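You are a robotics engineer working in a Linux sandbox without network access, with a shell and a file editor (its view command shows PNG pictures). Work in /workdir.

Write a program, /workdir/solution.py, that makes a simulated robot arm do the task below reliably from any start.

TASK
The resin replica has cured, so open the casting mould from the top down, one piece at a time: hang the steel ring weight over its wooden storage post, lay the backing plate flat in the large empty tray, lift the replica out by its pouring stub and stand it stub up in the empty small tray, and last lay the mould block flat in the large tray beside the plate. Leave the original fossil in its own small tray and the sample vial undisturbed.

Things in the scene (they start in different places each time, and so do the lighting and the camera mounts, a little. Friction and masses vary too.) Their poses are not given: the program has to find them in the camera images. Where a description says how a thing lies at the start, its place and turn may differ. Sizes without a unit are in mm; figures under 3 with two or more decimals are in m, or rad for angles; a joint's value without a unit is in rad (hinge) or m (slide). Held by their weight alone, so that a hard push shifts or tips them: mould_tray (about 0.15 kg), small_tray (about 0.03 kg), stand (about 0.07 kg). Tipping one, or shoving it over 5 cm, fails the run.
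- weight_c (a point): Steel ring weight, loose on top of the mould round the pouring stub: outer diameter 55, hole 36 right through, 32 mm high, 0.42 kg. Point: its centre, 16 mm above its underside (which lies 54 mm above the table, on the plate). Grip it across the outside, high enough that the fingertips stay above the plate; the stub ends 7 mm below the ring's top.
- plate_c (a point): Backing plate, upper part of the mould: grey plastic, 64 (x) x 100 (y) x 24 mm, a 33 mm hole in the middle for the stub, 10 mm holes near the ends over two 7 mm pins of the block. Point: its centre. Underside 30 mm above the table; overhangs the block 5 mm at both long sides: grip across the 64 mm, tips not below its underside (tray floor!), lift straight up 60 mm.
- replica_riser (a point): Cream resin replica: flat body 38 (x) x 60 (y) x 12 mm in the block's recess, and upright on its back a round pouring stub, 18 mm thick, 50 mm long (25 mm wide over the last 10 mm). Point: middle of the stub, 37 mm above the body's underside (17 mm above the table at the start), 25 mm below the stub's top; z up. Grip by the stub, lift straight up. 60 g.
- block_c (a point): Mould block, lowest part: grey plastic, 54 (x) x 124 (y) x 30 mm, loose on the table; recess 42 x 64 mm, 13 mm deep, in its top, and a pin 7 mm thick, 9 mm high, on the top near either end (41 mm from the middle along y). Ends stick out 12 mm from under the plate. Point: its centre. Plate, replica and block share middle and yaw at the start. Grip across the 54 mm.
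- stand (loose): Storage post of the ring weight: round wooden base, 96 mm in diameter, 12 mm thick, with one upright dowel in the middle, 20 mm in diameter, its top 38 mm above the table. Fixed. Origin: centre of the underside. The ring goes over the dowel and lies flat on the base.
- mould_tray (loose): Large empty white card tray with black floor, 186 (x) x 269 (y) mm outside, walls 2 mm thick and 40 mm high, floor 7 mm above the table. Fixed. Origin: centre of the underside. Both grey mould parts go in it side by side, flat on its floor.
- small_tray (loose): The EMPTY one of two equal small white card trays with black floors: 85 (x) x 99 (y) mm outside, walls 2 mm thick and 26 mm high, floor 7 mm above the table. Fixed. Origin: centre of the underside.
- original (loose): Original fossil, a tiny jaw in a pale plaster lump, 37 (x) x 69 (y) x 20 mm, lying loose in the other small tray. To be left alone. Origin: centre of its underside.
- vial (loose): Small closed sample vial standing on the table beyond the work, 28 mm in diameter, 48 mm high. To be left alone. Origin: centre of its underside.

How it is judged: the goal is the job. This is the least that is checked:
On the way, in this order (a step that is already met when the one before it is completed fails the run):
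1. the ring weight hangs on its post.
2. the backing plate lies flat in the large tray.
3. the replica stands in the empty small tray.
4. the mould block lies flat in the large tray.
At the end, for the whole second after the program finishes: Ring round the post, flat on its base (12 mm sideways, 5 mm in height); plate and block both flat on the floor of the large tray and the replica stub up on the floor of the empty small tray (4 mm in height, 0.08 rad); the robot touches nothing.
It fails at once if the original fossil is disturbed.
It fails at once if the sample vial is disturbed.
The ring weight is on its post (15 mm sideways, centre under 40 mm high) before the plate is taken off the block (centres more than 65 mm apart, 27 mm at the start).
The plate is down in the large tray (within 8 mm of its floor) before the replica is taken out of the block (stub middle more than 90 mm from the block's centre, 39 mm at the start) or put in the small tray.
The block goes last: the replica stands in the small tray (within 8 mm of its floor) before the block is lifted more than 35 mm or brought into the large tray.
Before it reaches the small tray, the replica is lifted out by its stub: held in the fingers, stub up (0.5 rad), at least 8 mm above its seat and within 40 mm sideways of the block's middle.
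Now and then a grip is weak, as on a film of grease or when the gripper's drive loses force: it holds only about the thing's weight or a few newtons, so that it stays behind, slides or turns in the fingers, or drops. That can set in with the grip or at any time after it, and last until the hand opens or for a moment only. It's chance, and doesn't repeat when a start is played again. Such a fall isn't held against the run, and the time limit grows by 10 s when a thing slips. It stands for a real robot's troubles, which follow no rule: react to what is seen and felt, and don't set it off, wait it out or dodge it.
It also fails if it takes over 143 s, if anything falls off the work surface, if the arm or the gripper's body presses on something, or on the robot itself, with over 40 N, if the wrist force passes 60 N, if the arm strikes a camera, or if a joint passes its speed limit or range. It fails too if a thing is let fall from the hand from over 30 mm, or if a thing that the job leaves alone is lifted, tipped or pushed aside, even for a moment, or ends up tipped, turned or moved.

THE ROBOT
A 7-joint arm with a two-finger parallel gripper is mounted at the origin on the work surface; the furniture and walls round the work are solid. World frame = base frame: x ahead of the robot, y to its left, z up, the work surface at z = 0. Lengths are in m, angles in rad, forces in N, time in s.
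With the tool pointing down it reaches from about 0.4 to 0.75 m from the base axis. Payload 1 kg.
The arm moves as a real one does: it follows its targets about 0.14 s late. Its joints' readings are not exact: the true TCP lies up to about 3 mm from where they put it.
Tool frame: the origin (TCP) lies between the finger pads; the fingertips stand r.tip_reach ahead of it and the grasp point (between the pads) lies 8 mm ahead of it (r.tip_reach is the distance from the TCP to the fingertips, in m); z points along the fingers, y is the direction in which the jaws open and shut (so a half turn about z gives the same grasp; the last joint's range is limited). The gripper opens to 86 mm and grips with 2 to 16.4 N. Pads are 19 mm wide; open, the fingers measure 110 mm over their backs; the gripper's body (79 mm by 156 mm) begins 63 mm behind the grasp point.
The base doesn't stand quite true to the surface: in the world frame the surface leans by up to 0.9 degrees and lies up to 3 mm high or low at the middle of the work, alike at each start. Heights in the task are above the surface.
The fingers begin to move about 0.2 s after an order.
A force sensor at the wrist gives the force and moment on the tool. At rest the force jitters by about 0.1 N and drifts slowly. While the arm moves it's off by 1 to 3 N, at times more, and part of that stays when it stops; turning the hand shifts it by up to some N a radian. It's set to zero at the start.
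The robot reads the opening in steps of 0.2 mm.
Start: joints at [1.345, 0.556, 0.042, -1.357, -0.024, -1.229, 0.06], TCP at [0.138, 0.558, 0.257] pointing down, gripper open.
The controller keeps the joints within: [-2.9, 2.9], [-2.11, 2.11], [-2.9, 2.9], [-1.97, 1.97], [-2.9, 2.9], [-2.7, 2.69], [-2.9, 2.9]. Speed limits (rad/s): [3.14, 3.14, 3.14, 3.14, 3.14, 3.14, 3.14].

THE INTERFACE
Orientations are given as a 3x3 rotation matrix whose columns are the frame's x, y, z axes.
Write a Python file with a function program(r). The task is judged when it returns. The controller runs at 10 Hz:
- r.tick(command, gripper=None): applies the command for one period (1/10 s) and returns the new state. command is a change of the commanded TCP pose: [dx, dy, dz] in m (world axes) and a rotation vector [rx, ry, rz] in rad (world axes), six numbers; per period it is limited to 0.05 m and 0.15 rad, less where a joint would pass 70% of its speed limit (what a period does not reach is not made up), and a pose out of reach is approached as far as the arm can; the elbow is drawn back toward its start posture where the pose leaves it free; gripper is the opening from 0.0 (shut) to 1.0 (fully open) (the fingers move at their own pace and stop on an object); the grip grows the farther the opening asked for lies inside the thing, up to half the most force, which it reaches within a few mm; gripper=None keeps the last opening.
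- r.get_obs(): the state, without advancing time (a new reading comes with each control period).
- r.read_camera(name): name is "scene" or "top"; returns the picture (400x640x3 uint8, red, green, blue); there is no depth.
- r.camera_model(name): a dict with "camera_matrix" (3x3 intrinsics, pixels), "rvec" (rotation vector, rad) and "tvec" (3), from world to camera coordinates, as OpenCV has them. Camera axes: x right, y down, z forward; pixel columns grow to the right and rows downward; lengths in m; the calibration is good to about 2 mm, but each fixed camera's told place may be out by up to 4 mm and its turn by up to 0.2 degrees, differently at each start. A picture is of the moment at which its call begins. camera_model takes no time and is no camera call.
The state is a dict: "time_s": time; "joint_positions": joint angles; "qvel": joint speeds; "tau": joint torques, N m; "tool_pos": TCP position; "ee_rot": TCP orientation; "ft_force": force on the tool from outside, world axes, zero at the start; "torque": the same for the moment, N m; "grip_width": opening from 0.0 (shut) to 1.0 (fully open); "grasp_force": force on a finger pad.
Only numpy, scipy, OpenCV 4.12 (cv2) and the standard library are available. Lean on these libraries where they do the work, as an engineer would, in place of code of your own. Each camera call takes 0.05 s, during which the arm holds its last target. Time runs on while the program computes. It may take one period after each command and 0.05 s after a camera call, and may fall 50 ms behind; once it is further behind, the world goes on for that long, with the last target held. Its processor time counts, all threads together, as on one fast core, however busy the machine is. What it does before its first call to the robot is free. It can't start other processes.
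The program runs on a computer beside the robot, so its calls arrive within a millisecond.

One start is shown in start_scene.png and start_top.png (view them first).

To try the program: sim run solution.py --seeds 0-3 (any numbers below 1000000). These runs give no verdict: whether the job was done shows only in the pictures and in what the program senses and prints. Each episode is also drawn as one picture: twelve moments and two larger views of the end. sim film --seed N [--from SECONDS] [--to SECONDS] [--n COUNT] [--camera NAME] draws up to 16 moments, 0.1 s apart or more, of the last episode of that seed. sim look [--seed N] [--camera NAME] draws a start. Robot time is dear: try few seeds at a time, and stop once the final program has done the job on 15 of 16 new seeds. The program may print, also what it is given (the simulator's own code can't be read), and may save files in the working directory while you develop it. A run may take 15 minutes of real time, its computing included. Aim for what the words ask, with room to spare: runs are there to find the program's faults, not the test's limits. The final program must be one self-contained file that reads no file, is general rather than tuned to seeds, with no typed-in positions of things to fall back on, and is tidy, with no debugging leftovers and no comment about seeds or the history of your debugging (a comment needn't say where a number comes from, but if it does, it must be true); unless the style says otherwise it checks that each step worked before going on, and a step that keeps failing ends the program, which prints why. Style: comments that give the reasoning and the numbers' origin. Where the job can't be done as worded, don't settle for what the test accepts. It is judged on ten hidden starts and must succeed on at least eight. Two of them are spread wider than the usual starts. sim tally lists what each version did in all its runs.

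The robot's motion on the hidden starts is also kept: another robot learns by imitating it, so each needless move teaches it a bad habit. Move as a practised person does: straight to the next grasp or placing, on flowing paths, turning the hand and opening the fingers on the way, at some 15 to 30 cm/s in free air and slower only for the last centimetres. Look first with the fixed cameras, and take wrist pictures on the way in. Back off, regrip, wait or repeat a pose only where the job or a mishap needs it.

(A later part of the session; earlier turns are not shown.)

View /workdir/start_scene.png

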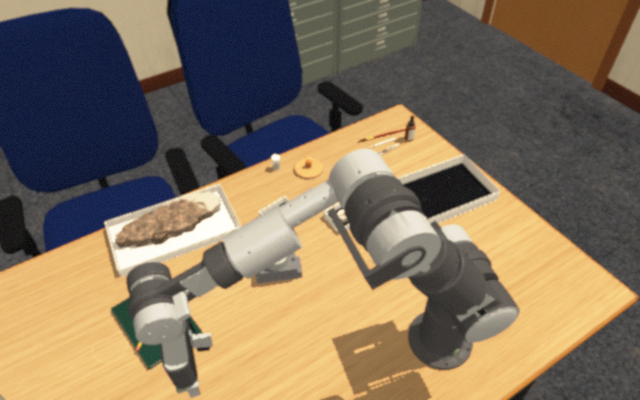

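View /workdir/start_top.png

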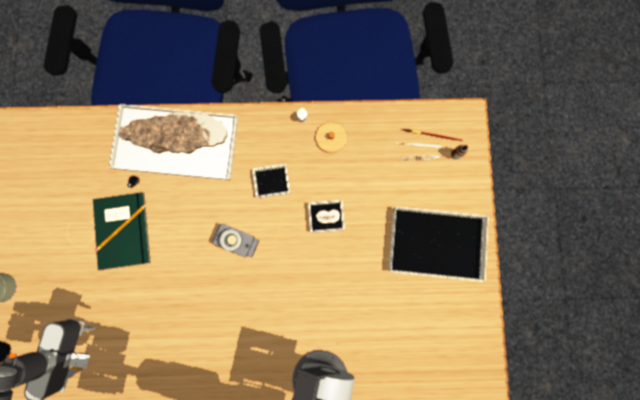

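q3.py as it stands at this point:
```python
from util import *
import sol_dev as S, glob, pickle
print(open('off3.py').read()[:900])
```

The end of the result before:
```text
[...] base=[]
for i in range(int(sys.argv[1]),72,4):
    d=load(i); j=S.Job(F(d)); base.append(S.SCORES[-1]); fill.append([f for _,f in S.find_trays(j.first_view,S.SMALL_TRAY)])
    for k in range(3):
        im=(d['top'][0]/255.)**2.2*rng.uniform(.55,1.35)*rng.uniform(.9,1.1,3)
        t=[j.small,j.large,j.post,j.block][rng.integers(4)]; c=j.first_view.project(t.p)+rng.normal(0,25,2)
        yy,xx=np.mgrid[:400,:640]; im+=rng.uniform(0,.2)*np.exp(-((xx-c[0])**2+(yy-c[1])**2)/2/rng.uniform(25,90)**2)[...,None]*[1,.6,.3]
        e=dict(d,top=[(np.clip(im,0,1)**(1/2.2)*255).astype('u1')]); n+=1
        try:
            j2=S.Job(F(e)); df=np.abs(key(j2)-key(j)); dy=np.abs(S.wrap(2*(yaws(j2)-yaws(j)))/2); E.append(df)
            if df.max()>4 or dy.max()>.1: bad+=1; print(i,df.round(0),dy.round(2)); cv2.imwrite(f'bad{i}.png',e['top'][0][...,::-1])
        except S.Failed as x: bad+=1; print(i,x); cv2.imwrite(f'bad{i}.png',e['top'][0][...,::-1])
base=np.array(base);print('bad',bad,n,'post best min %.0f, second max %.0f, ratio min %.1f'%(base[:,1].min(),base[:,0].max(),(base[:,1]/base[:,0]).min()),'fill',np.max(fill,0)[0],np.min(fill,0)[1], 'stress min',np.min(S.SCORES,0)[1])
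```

```bash
cd /workdir && cat off.py | head -20; cat > q3.py <<'E'
import sys, sol_dev; sys.modules['solution']=sol_dev
from off import *
best=[];eye=[]
for i in range(72):
    v=S.View(F(load(i))); S.find_post(v); best.append(S.SCORES[-1][1]); eye.append(v.eye[2])
print(min(best),min(eye),max(eye))
E
OPENBLAS_NUM_THREADS=1 python3 q3.py; md5sum solution.py; sim run solution.py --seeds 100-103
```

```text
from util import *
import solution as S, time
class F:
    tip_reach=.019
    def __init__(s,d): s.d=d
    def camera_model(s,n): return s.d[n+'_m']
    def read_camera(s,n): return s.d[n][0]
    def get_obs(s): return s.d['obs']
if __name__=='__main__':
  np.set_printoptions(precision=3,suppress=True)
  for i in range(24):
    t=time.process_time();j=S.Job(F(load(i)))
    print(i,j.block.p[:2],'post',j.post.p[:2],'L',j.large.p[:2],'%.2f'%S.azimuth(j.large.R[:,0]),'S',j.small.p[:2],'%.2f'%S.azimuth(j.small.R[:,0]),j.ring.p[:2],'%.2f'%(time.process_time()-t))
65.57933 1.3594061264575206 1.3998138400301203
22e363f142ffa2c5cdb43c1427b6f389  solution.py
seed 100: ran (35.76 s, 0.21 s of it while the program computed)
  peaks (forces smoothed over 0.04 s; joint_speed as a share of its limit): {'wrist_N': 16.25, 'joint_speed': 0.26}
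  printed:
    The mould is open and every piece is in its place.
seed 101: ran (33.24 s, 0.39 s of it while the program computed)
  peaks (forces smoothed over 0.04 s; joint_speed as a share of its limit): {'wrist_N': 12.5, 'joint_speed': 0.23}
  printed:
    The mould is open and every piece is in its place.
seed 102: ran (32.38 s, 0.33 s of it while the program computed)
  peaks (forces smoothed over 0.04 s; joint_speed as a share of its limit): {'wrist_N': 14.97, 'joint_speed': 0.5}
  printed:
    The mould is open and every piece is in its place.
seed 103: ran (36.6 s, 0.25 s of it while the program computed)
  peaks (forces smoothed over 0.04 s; joint_speed as a share of its limit): {'wrist_N': 14.94, 'joint_speed': 0.44}
  printed:
    The mould is open and every piece is in its place.
seed 100 drawn, picture: /workdir/pics/film_109_100.png
seed 101 drawn, picture: /workdir/pics/film_109_101.png
seed 102 drawn, picture: /workdir/pics/film_109_102.png
seed 103 drawn, picture: /workdir/pics/film_109_103.png
4 run
```

```bash
cd /workdir && cat > ends.py <<'E'
import cv2,sys,glob,os,numpy as np
T=[]
for s in sys.argv[1:]:
    f=max(glob.glob(f'pics/film_*_{s}.png'),key=os.path.getmtime); im=cv2.imread(f)[675:]
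    t=np.hstack([im[100:400,0:520],im[130:430,680:1120]]); t=cv2.resize(t,None,fx=1.6,fy=1.6,interpolation=cv2.INTER_CUBIC)
    cv2.putText(t,s,(5,25),0,.9,(0,255,255),2); T.append(t)
cv2.imwrite('z.png',np.vstack(T))
E
python3 ends.py 100 101 102 103
```

View /workdir/z.png

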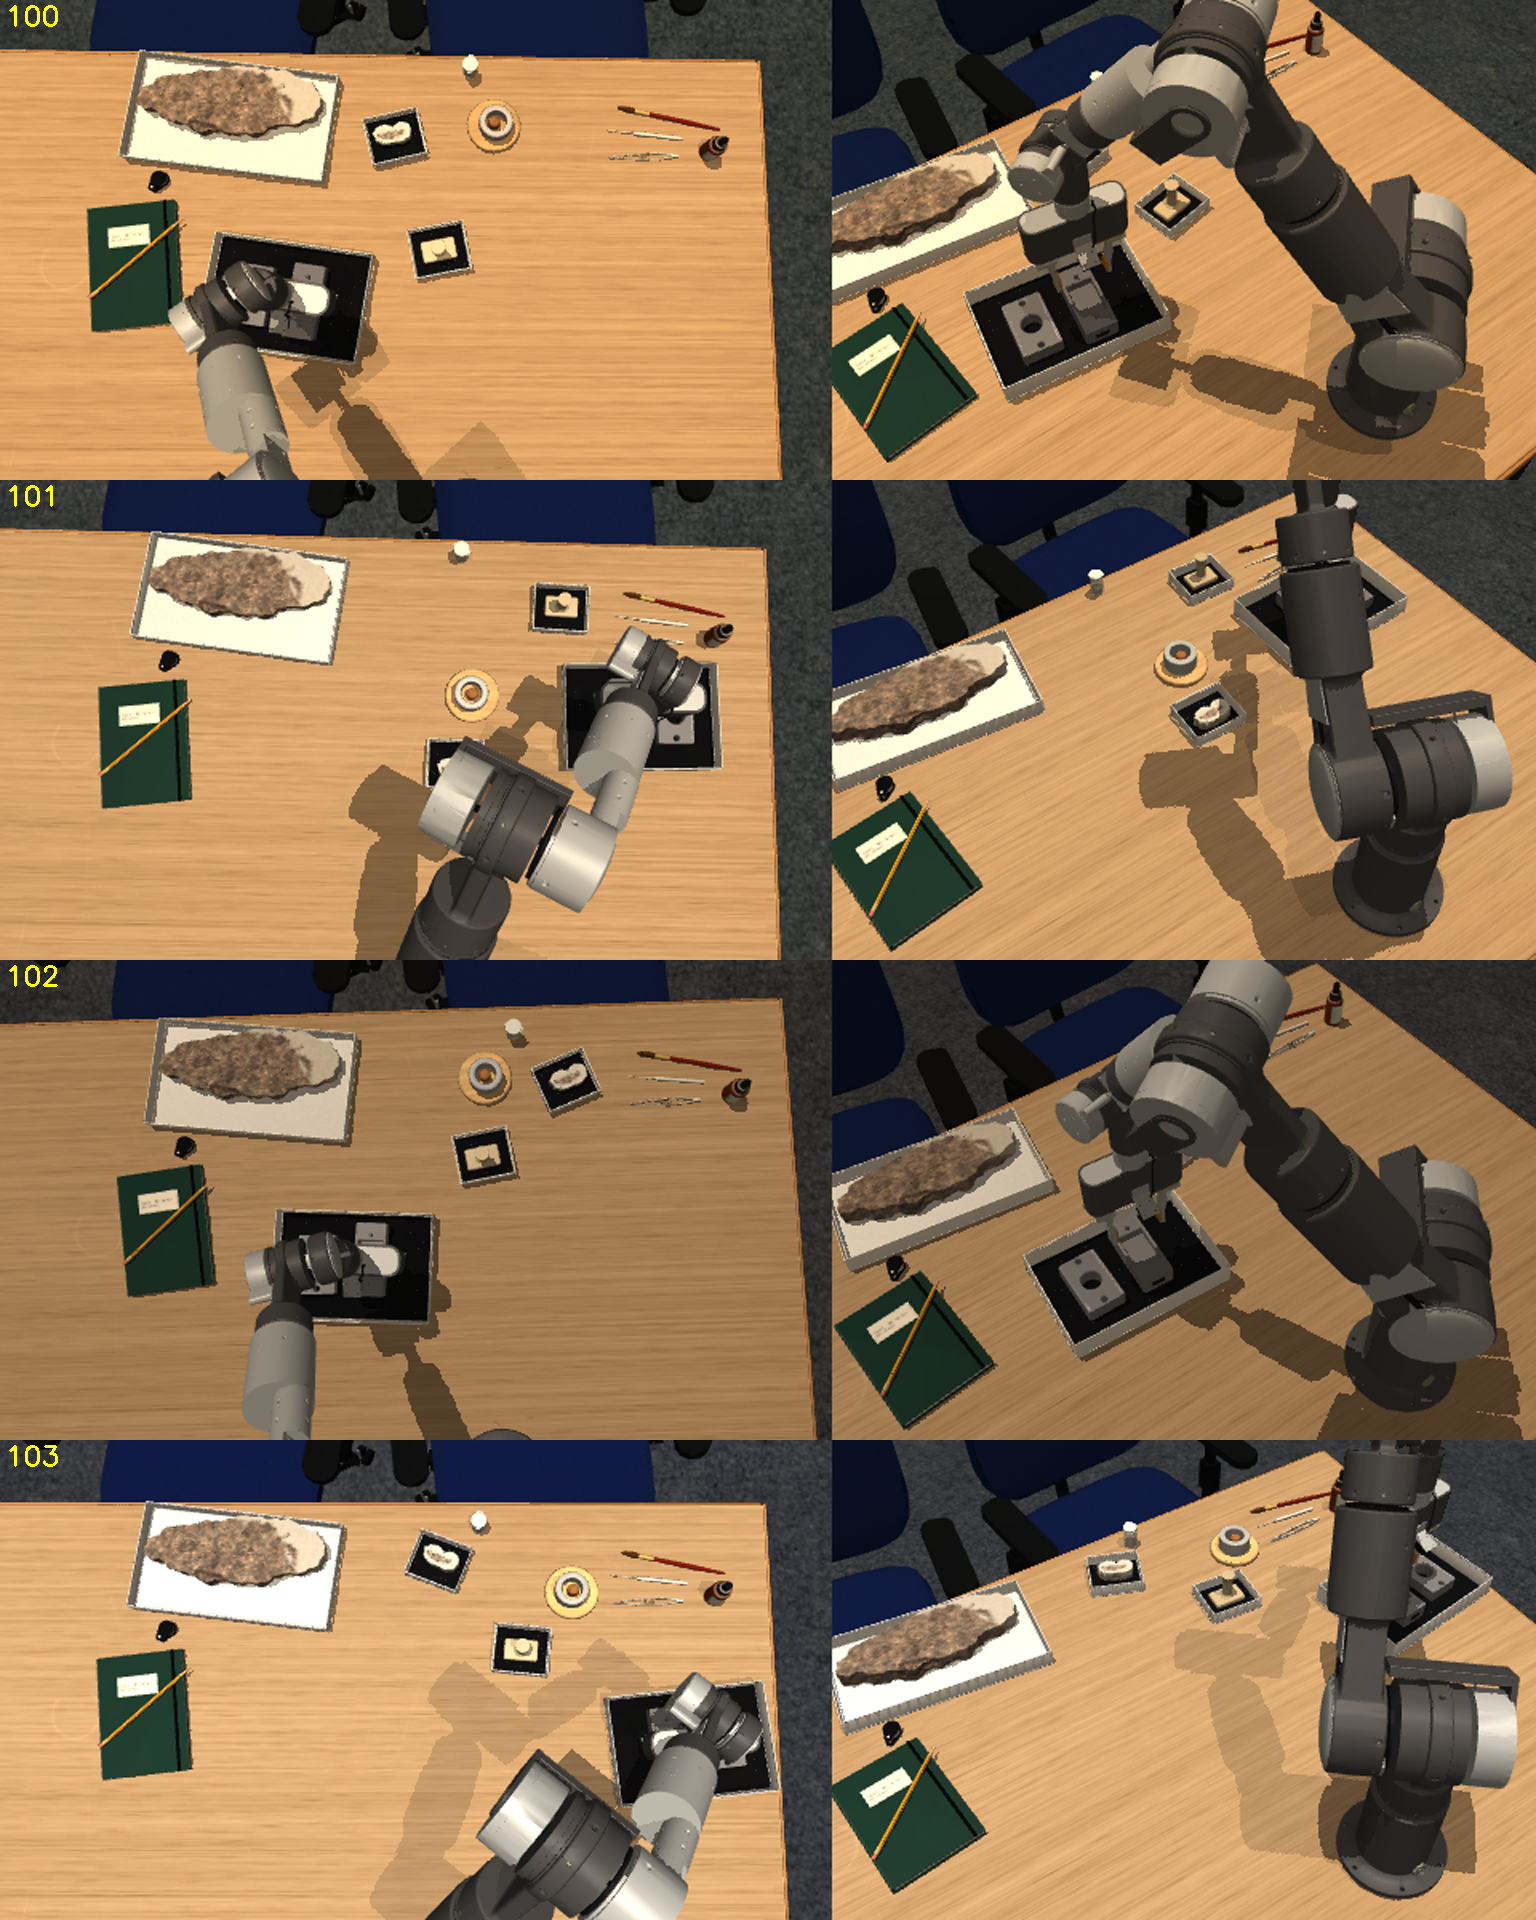

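```bash
cd /workdir && sim run solution.py --seeds 104-107 | grep -v drawn; python3 ends.py 104 105 106 107
```

View /workdir/z.png

```text
seed 104: ran (34.27 s, 0.22 s of it while the program computed)
  peaks (forces smoothed over 0.04 s; joint_speed as a share of its limit): {'wrist_N': 15.45, 'joint_speed': 0.59}
  printed:
    The mould is open and every piece is in its place.
seed 105: ran (34.38 s, 0.23 s of it while the program computed)
  peaks (forces smoothed over 0.04 s; joint_speed as a share of its limit): {'wrist_N': 15.04, 'joint_speed': 0.24}
  printed:
    The mould is open and every piece is in its place.
seed 106: ran (30.57 s, 0.52 s of it while the program computed)
  peaks (forces smoothed over 0.04 s; joint_speed as a share of its limit): {'wrist_N': 15.14, 'joint_speed': 0.5}
  printed:
    The mould is open and every piece is in its place.
seed 107: ran (35.87 s, 1.52 s of it while the program computed)
  peaks (forces smoothed over 0.04 s; joint_speed as a share of its limit): {'wrist_N': 14.53, 'joint_speed': 0.43}
  printed:
    8.5 s: the ring came down +6 mm from its proper height
    The mould is open and every piece is in its place.
4 run
```

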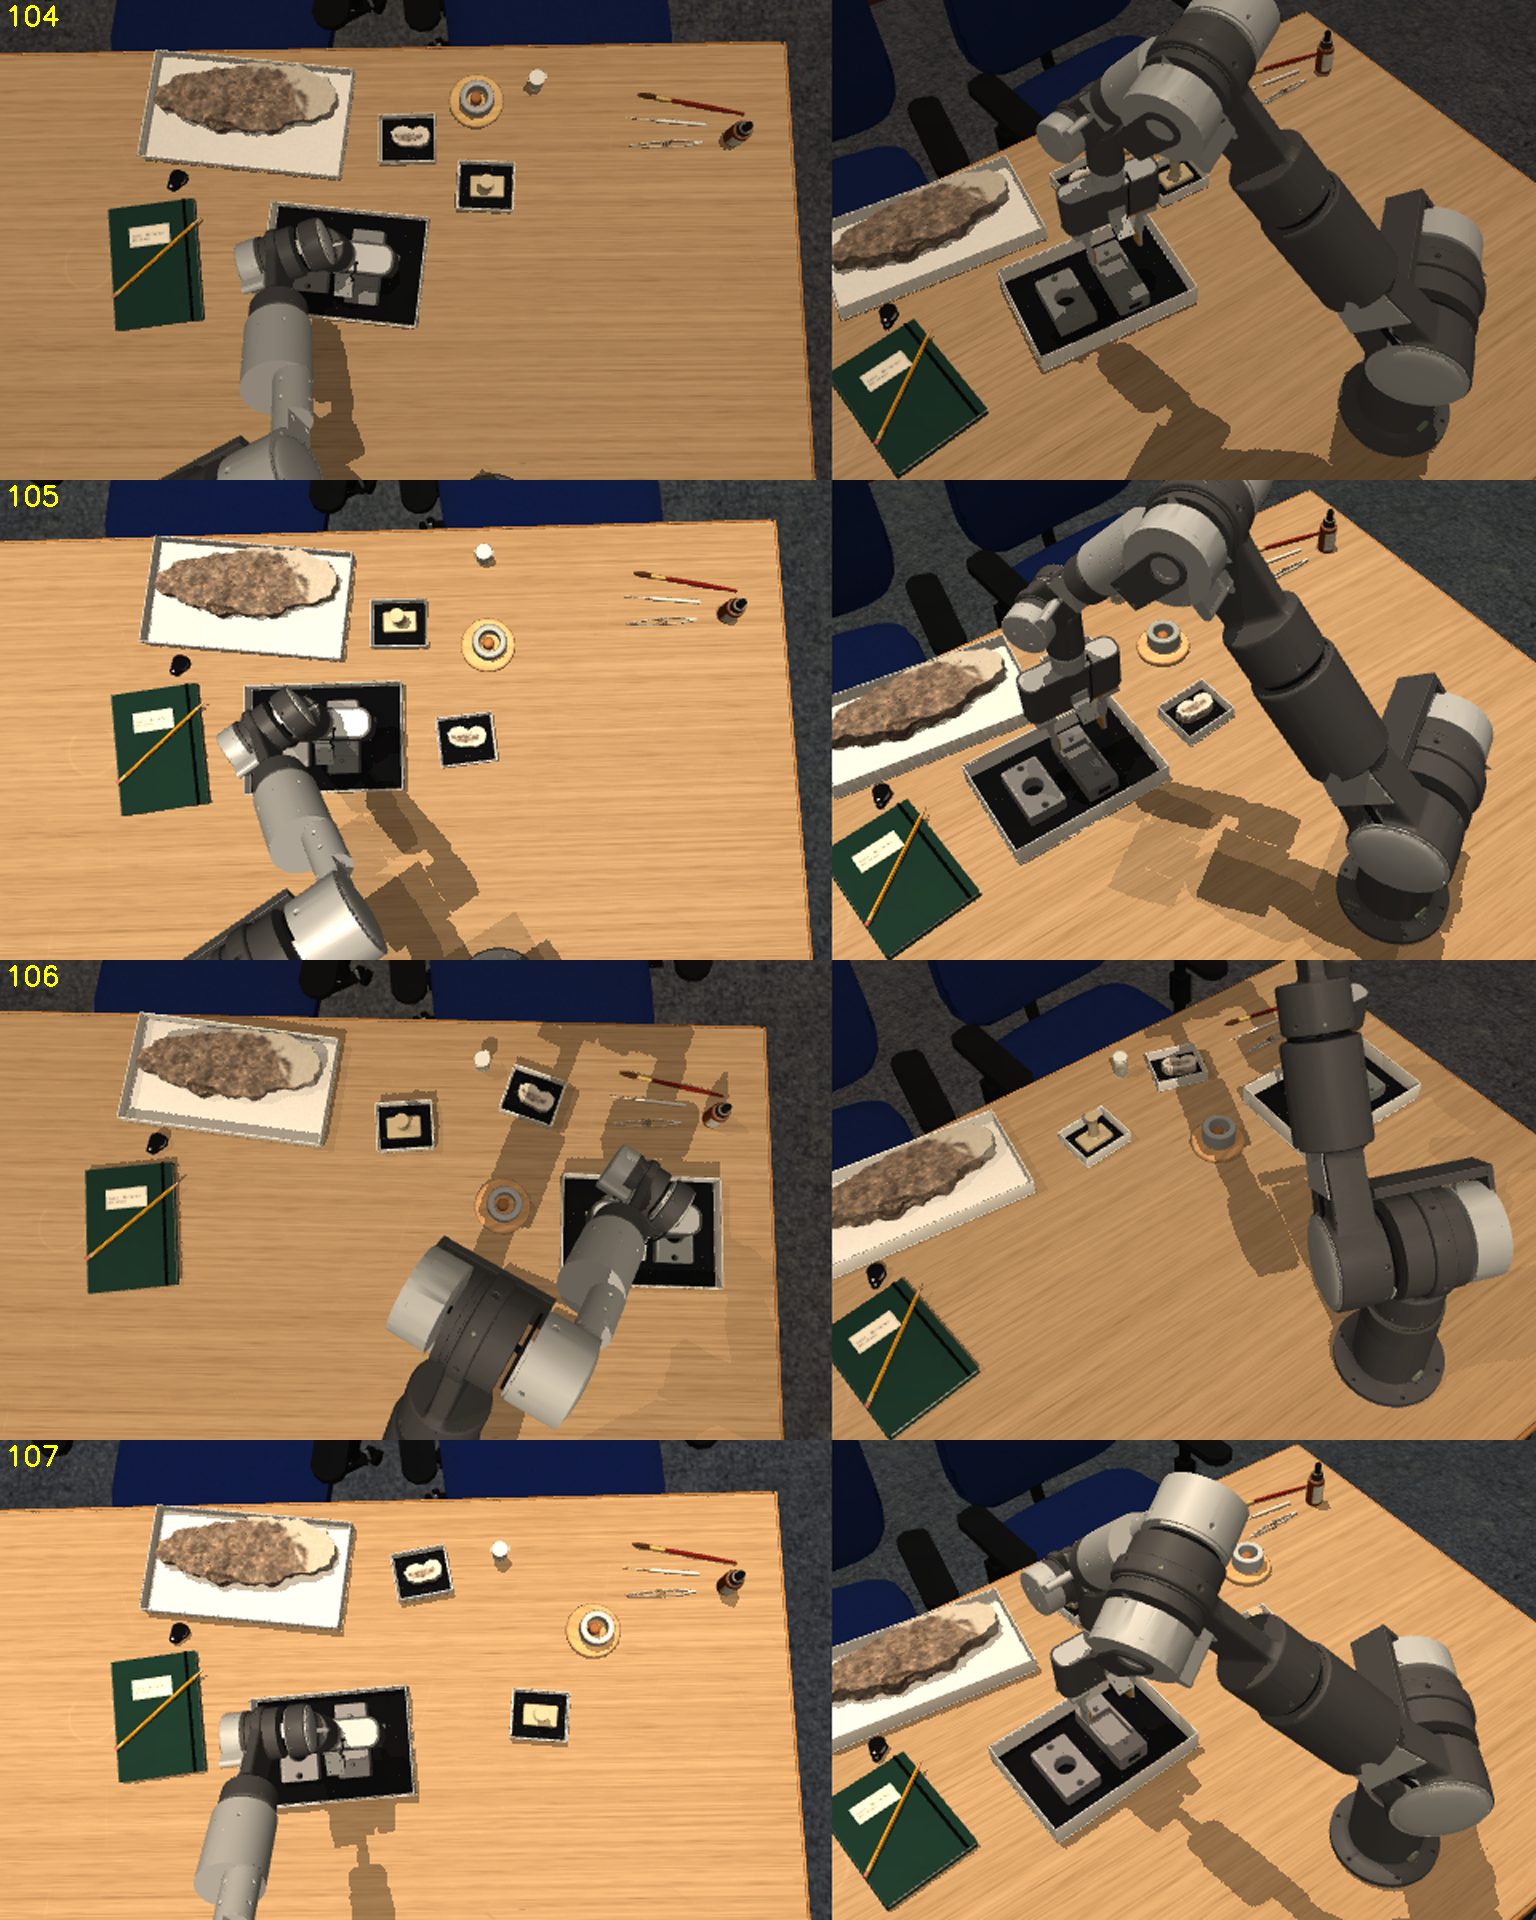

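```bash
cd /workdir && sim run solution.py --seeds 108-111 | grep -v drawn; python3 ends.py 108 109 110 111
```

View /workdir/z.png

```text
seed 108: ran (31.66 s, 0.41 s of it while the program computed)
  peaks (forces smoothed over 0.04 s; joint_speed as a share of its limit): {'wrist_N': 15.59, 'joint_speed': 0.49}
  printed:
    The mould is open and every piece is in its place.
seed 109: ran (37.88 s, 0.23 s of it while the program computed)
  peaks (forces smoothed over 0.04 s; joint_speed as a share of its limit): {'wrist_N': 17.47, 'joint_speed': 0.45}
  printed:
    4.1 s: the ring has slipped from the fingers
    29.3 s: the block has slipped from the fingers
    The mould is open and every piece is in its place.
seed 110: ran (32.28 s, 0.23 s of it while the program computed)
  peaks (forces smoothed over 0.04 s; joint_speed as a share of its limit): {'wrist_N': 15.53, 'joint_speed': 0.27}
  printed:
    The mould is open and every piece is in its place.
seed 111: ran (33.47 s, 0.23 s of it while the program computed)
  peaks (forces smoothed over 0.04 s; joint_speed as a share of its limit): {'wrist_N': 15.28, 'joint_speed': 0.52}
  printed:
    The mould is open and every piece is in its place.
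4 run
```

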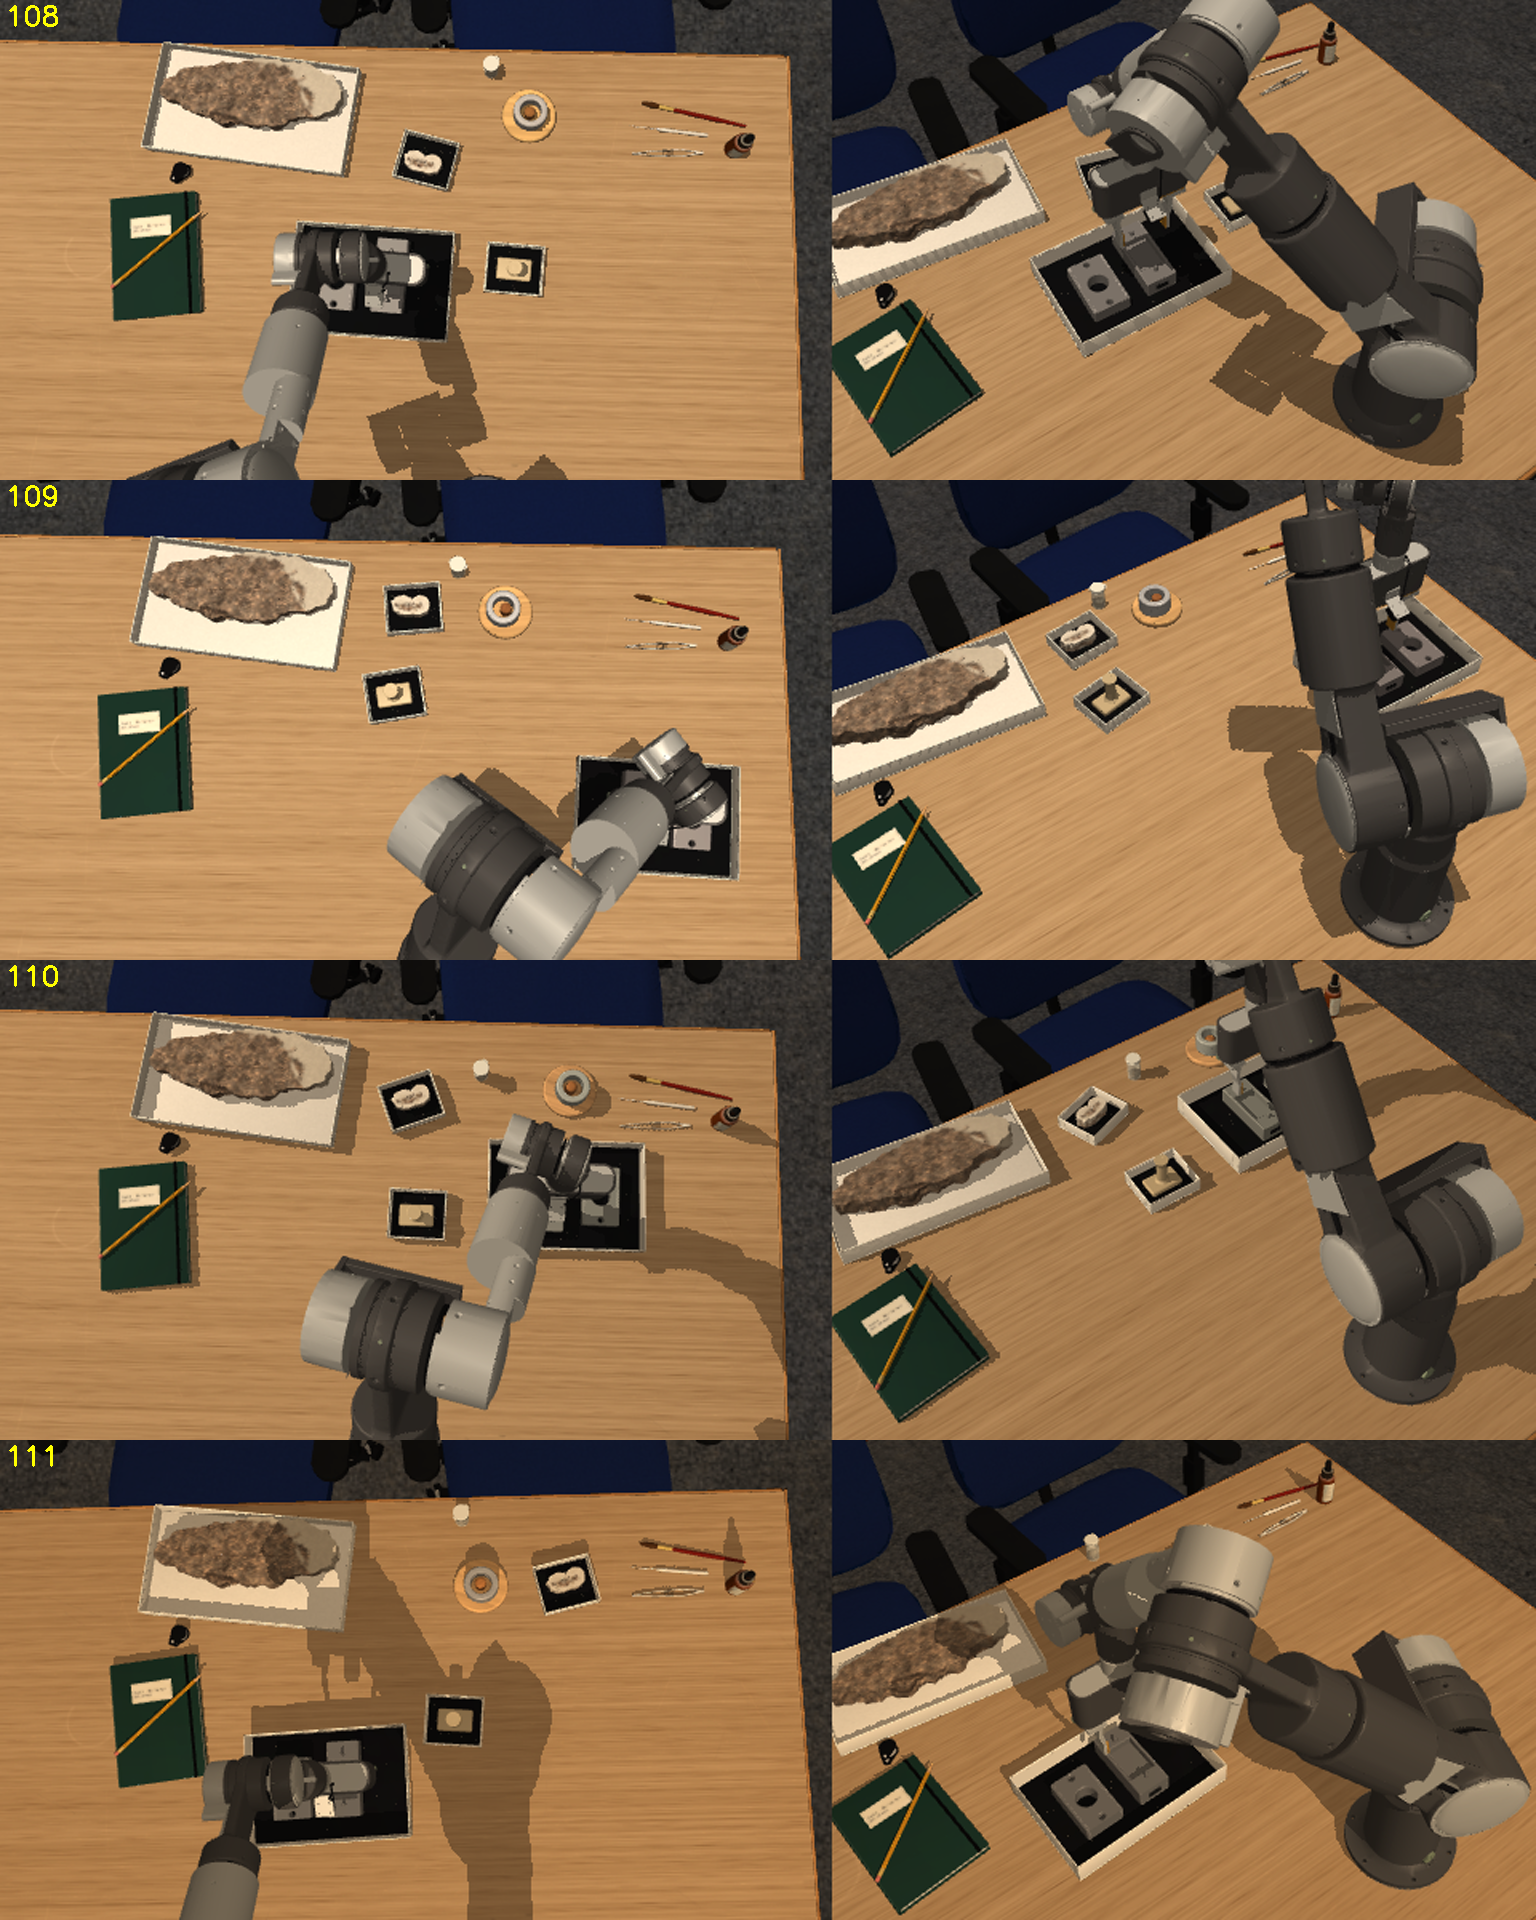

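```bash
cd /workdir && sim run solution.py --seeds 112-115 | grep -v drawn; python3 ends.py 112 113 114 115; sim tally | tail -4; md5sum solution.py
```

View /workdir/z.png

```text
seed 112: ran (32.4 s, 0.25 s of it while the program computed)
  peaks (forces smoothed over 0.04 s; joint_speed as a share of its limit): {'wrist_N': 14.82, 'joint_speed': 0.49}
  printed:
    The mould is open and every piece is in its place.
seed 113: ran (36.06 s, 0.21 s of it while the program computed)
  peaks (forces smoothed over 0.04 s; joint_speed as a share of its limit): {'wrist_N': 13.87, 'joint_speed': 0.3}
  printed:
    The mould is open and every piece is in its place.
seed 114: ran (33.73 s, 0.18 s of it while the program computed)
  peaks (forces smoothed over 0.04 s; joint_speed as a share of its limit): {'wrist_N': 13.73, 'joint_speed': 0.26}
  printed:
    The mould is open and every piece is in its place.
seed 115: ran (32.41 s, 0.36 s of it while the program computed)
  peaks (forces smoothed over 0.04 s; joint_speed as a share of its limit): {'wrist_N': 13.26, 'joint_speed': 0.27}
  printed:
    The mould is open and every piece is in its place.
4 run
version 8, side.py: 2 runs, on seeds 18-19; peak wrist force 13 N, highest fall 11 mm, largest shift of a thing to be left alone 0 mm
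version 9, side.py: 2 runs, on seeds 20-21; peak wrist force 16 N, highest fall 6 mm, largest shift of a thing to be left alone 0 mm
version 10, miss.py: 3 runs, on seeds 22-24; peak wrist force 8 N, highest fall 0 mm, largest shift of a thing to be left alone 0 mm
version 11, solution.py as it stands: 16 runs, on seeds 100-115; peak wrist force 18 N, highest fall 0 mm, largest shift of a thing to be left alone 0 mm
22e363f142ffa2c5cdb43c1427b6f389  solution.py
```

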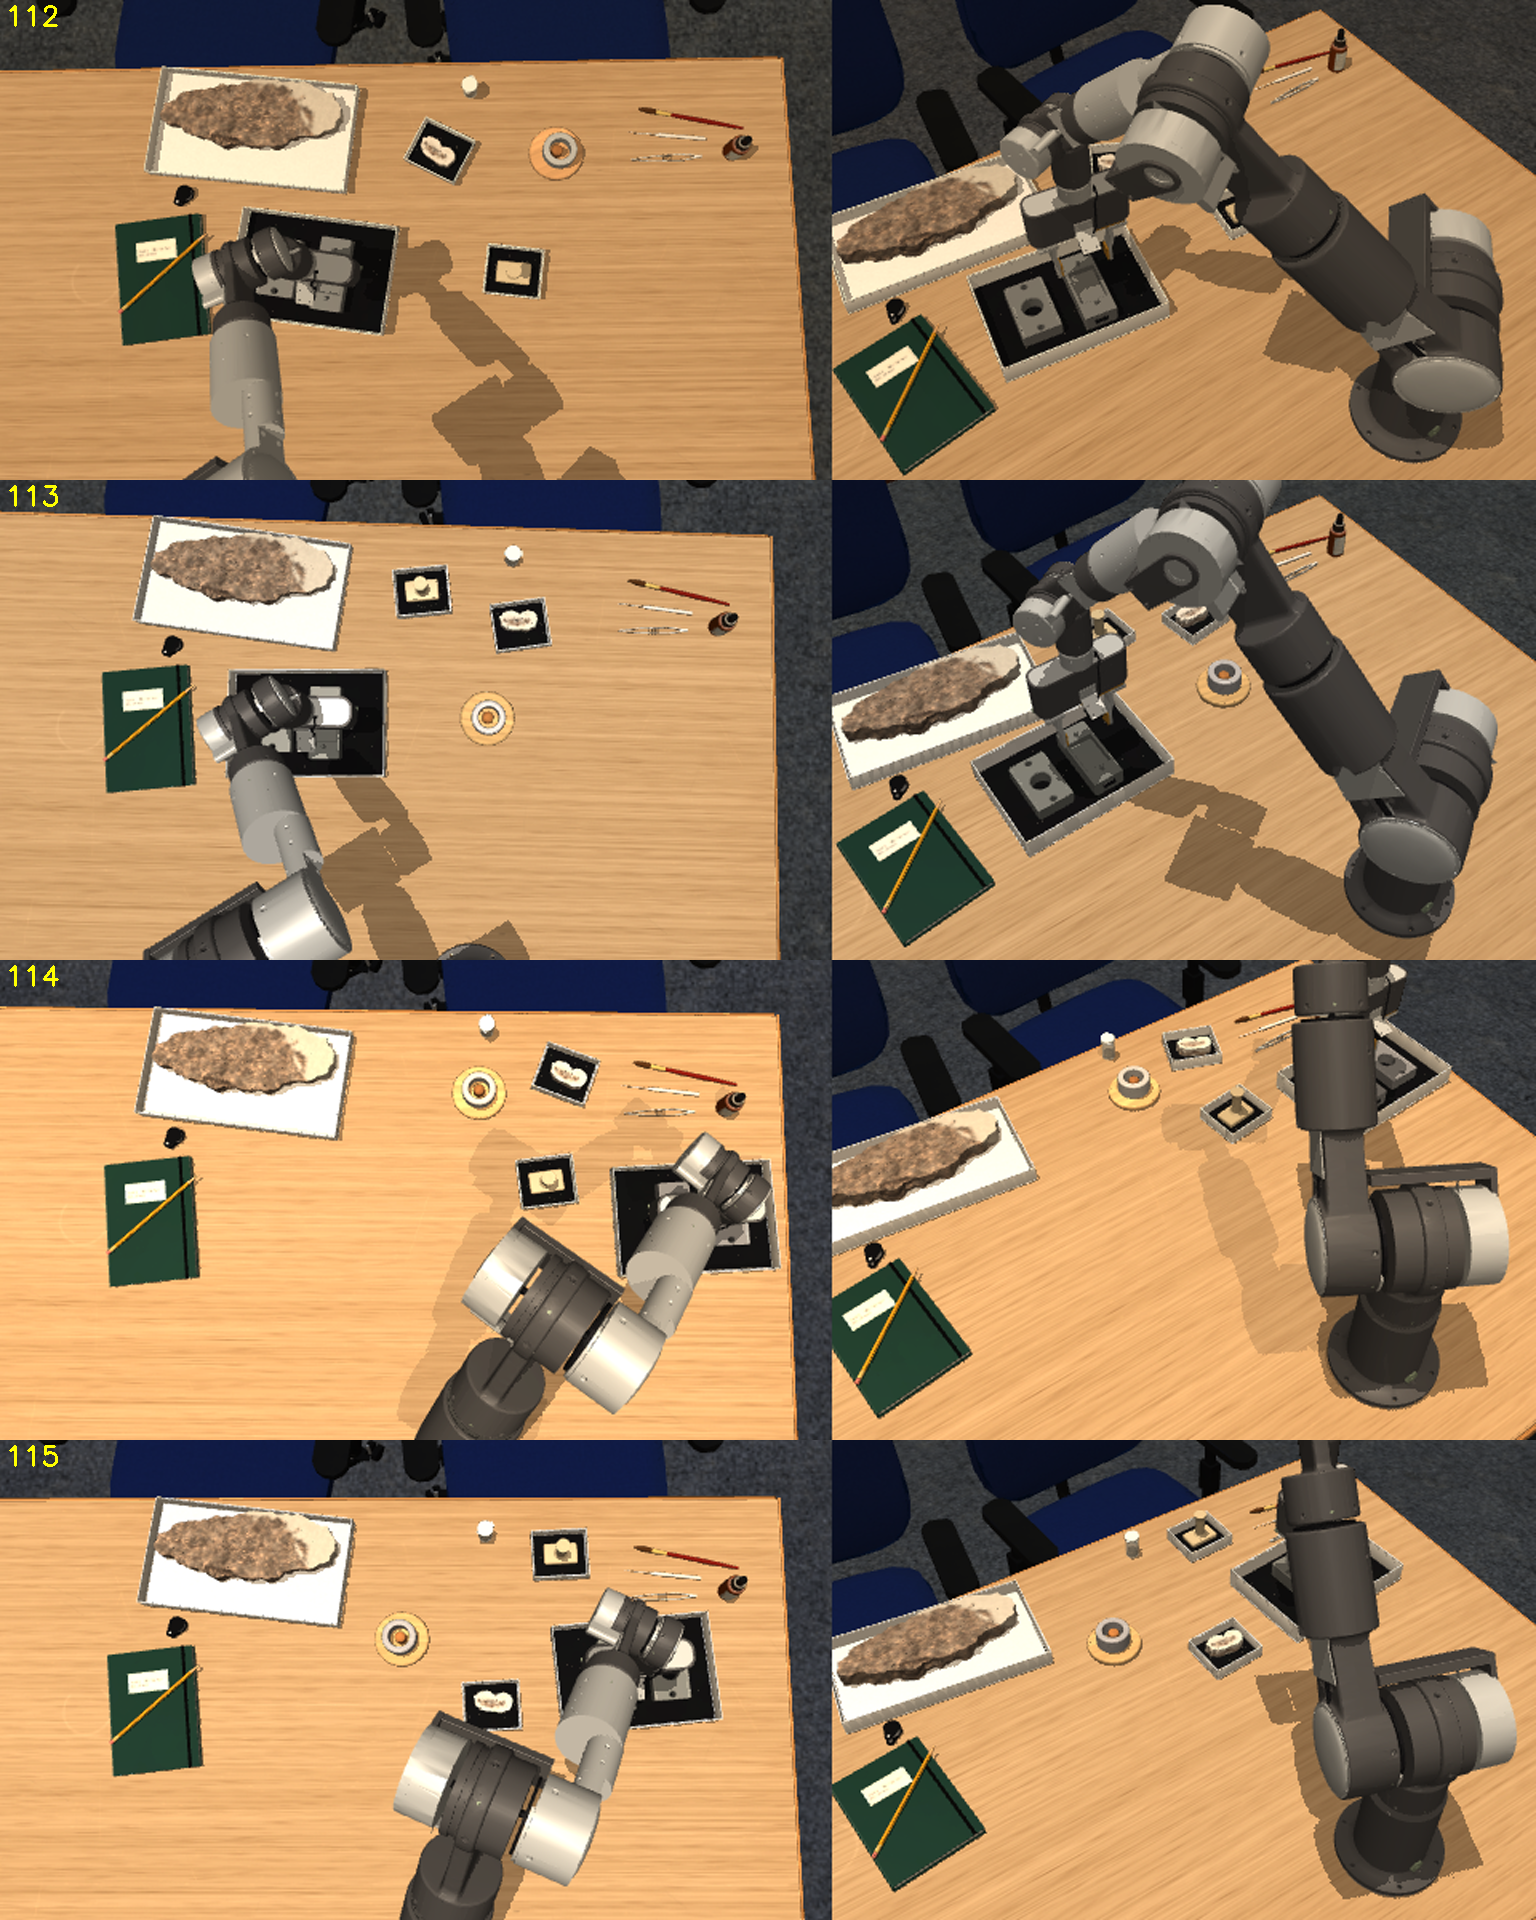

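```bash
cd /workdir && sim tally; grep -n -i -E "seed|debug|DEV|open\(|print" solution.py
```

```text
version 1, probe.py: 1 runs, on seeds 0; peak wrist force 0 N, highest fall 0 mm, largest shift of a thing to be left alone 0 mm
version 2, probe.py: 24 runs, on seeds 0-23; peak wrist force 0 N, highest fall 0 mm, largest shift of a thing to be left alone 0 mm
version 3, exp.py: 1 runs, on seeds 0; peak wrist force 12 N, highest fall 0 mm, largest shift of a thing to be left alone 0 mm
version 4, dev.py: 16 runs, on seeds 1-6,9-16; peak wrist force 17 N, highest fall 0 mm, largest shift of a thing to be left alone 0 mm
version 5, cal.py: 1 runs, on seeds 17; peak wrist force 12 N, highest fall 0 mm, largest shift of a thing to be left alone 0 mm
version 6, inj.py: 7 runs, on seeds 7-8,25-29; peak wrist force 46 N, highest fall 85 mm, largest shift of a thing to be left alone 0 mm
version 7, probe.py: 48 runs, on seeds 24-71; peak wrist force 0 N, highest fall 0 mm, largest shift of a thing to be left alone 0 mm
version 8, side.py: 2 runs, on seeds 18-19; peak wrist force 13 N, highest fall 11 mm, largest shift of a thing to be left alone 0 mm
version 9, side.py: 2 runs, on seeds 20-21; peak wrist force 16 N, highest fall 6 mm, largest shift of a thing to be left alone 0 mm
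version 10, miss.py: 3 runs, on seeds 22-24; peak wrist force 8 N, highest fall 0 mm, largest shift of a thing to be left alone 0 mm
version 11, solution.py as it stands: 16 runs, on seeds 100-115; peak wrist force 18 N, highest fall 0 mm, largest shift of a thing to be left alone 0 mm
723:                print(f"{self.arm.state['time_s']:.1f} s: {mishap}")
1088:        print("The mould is open and every piece is in its place.")
1090:        print(f"Stopped: {why}.")
```

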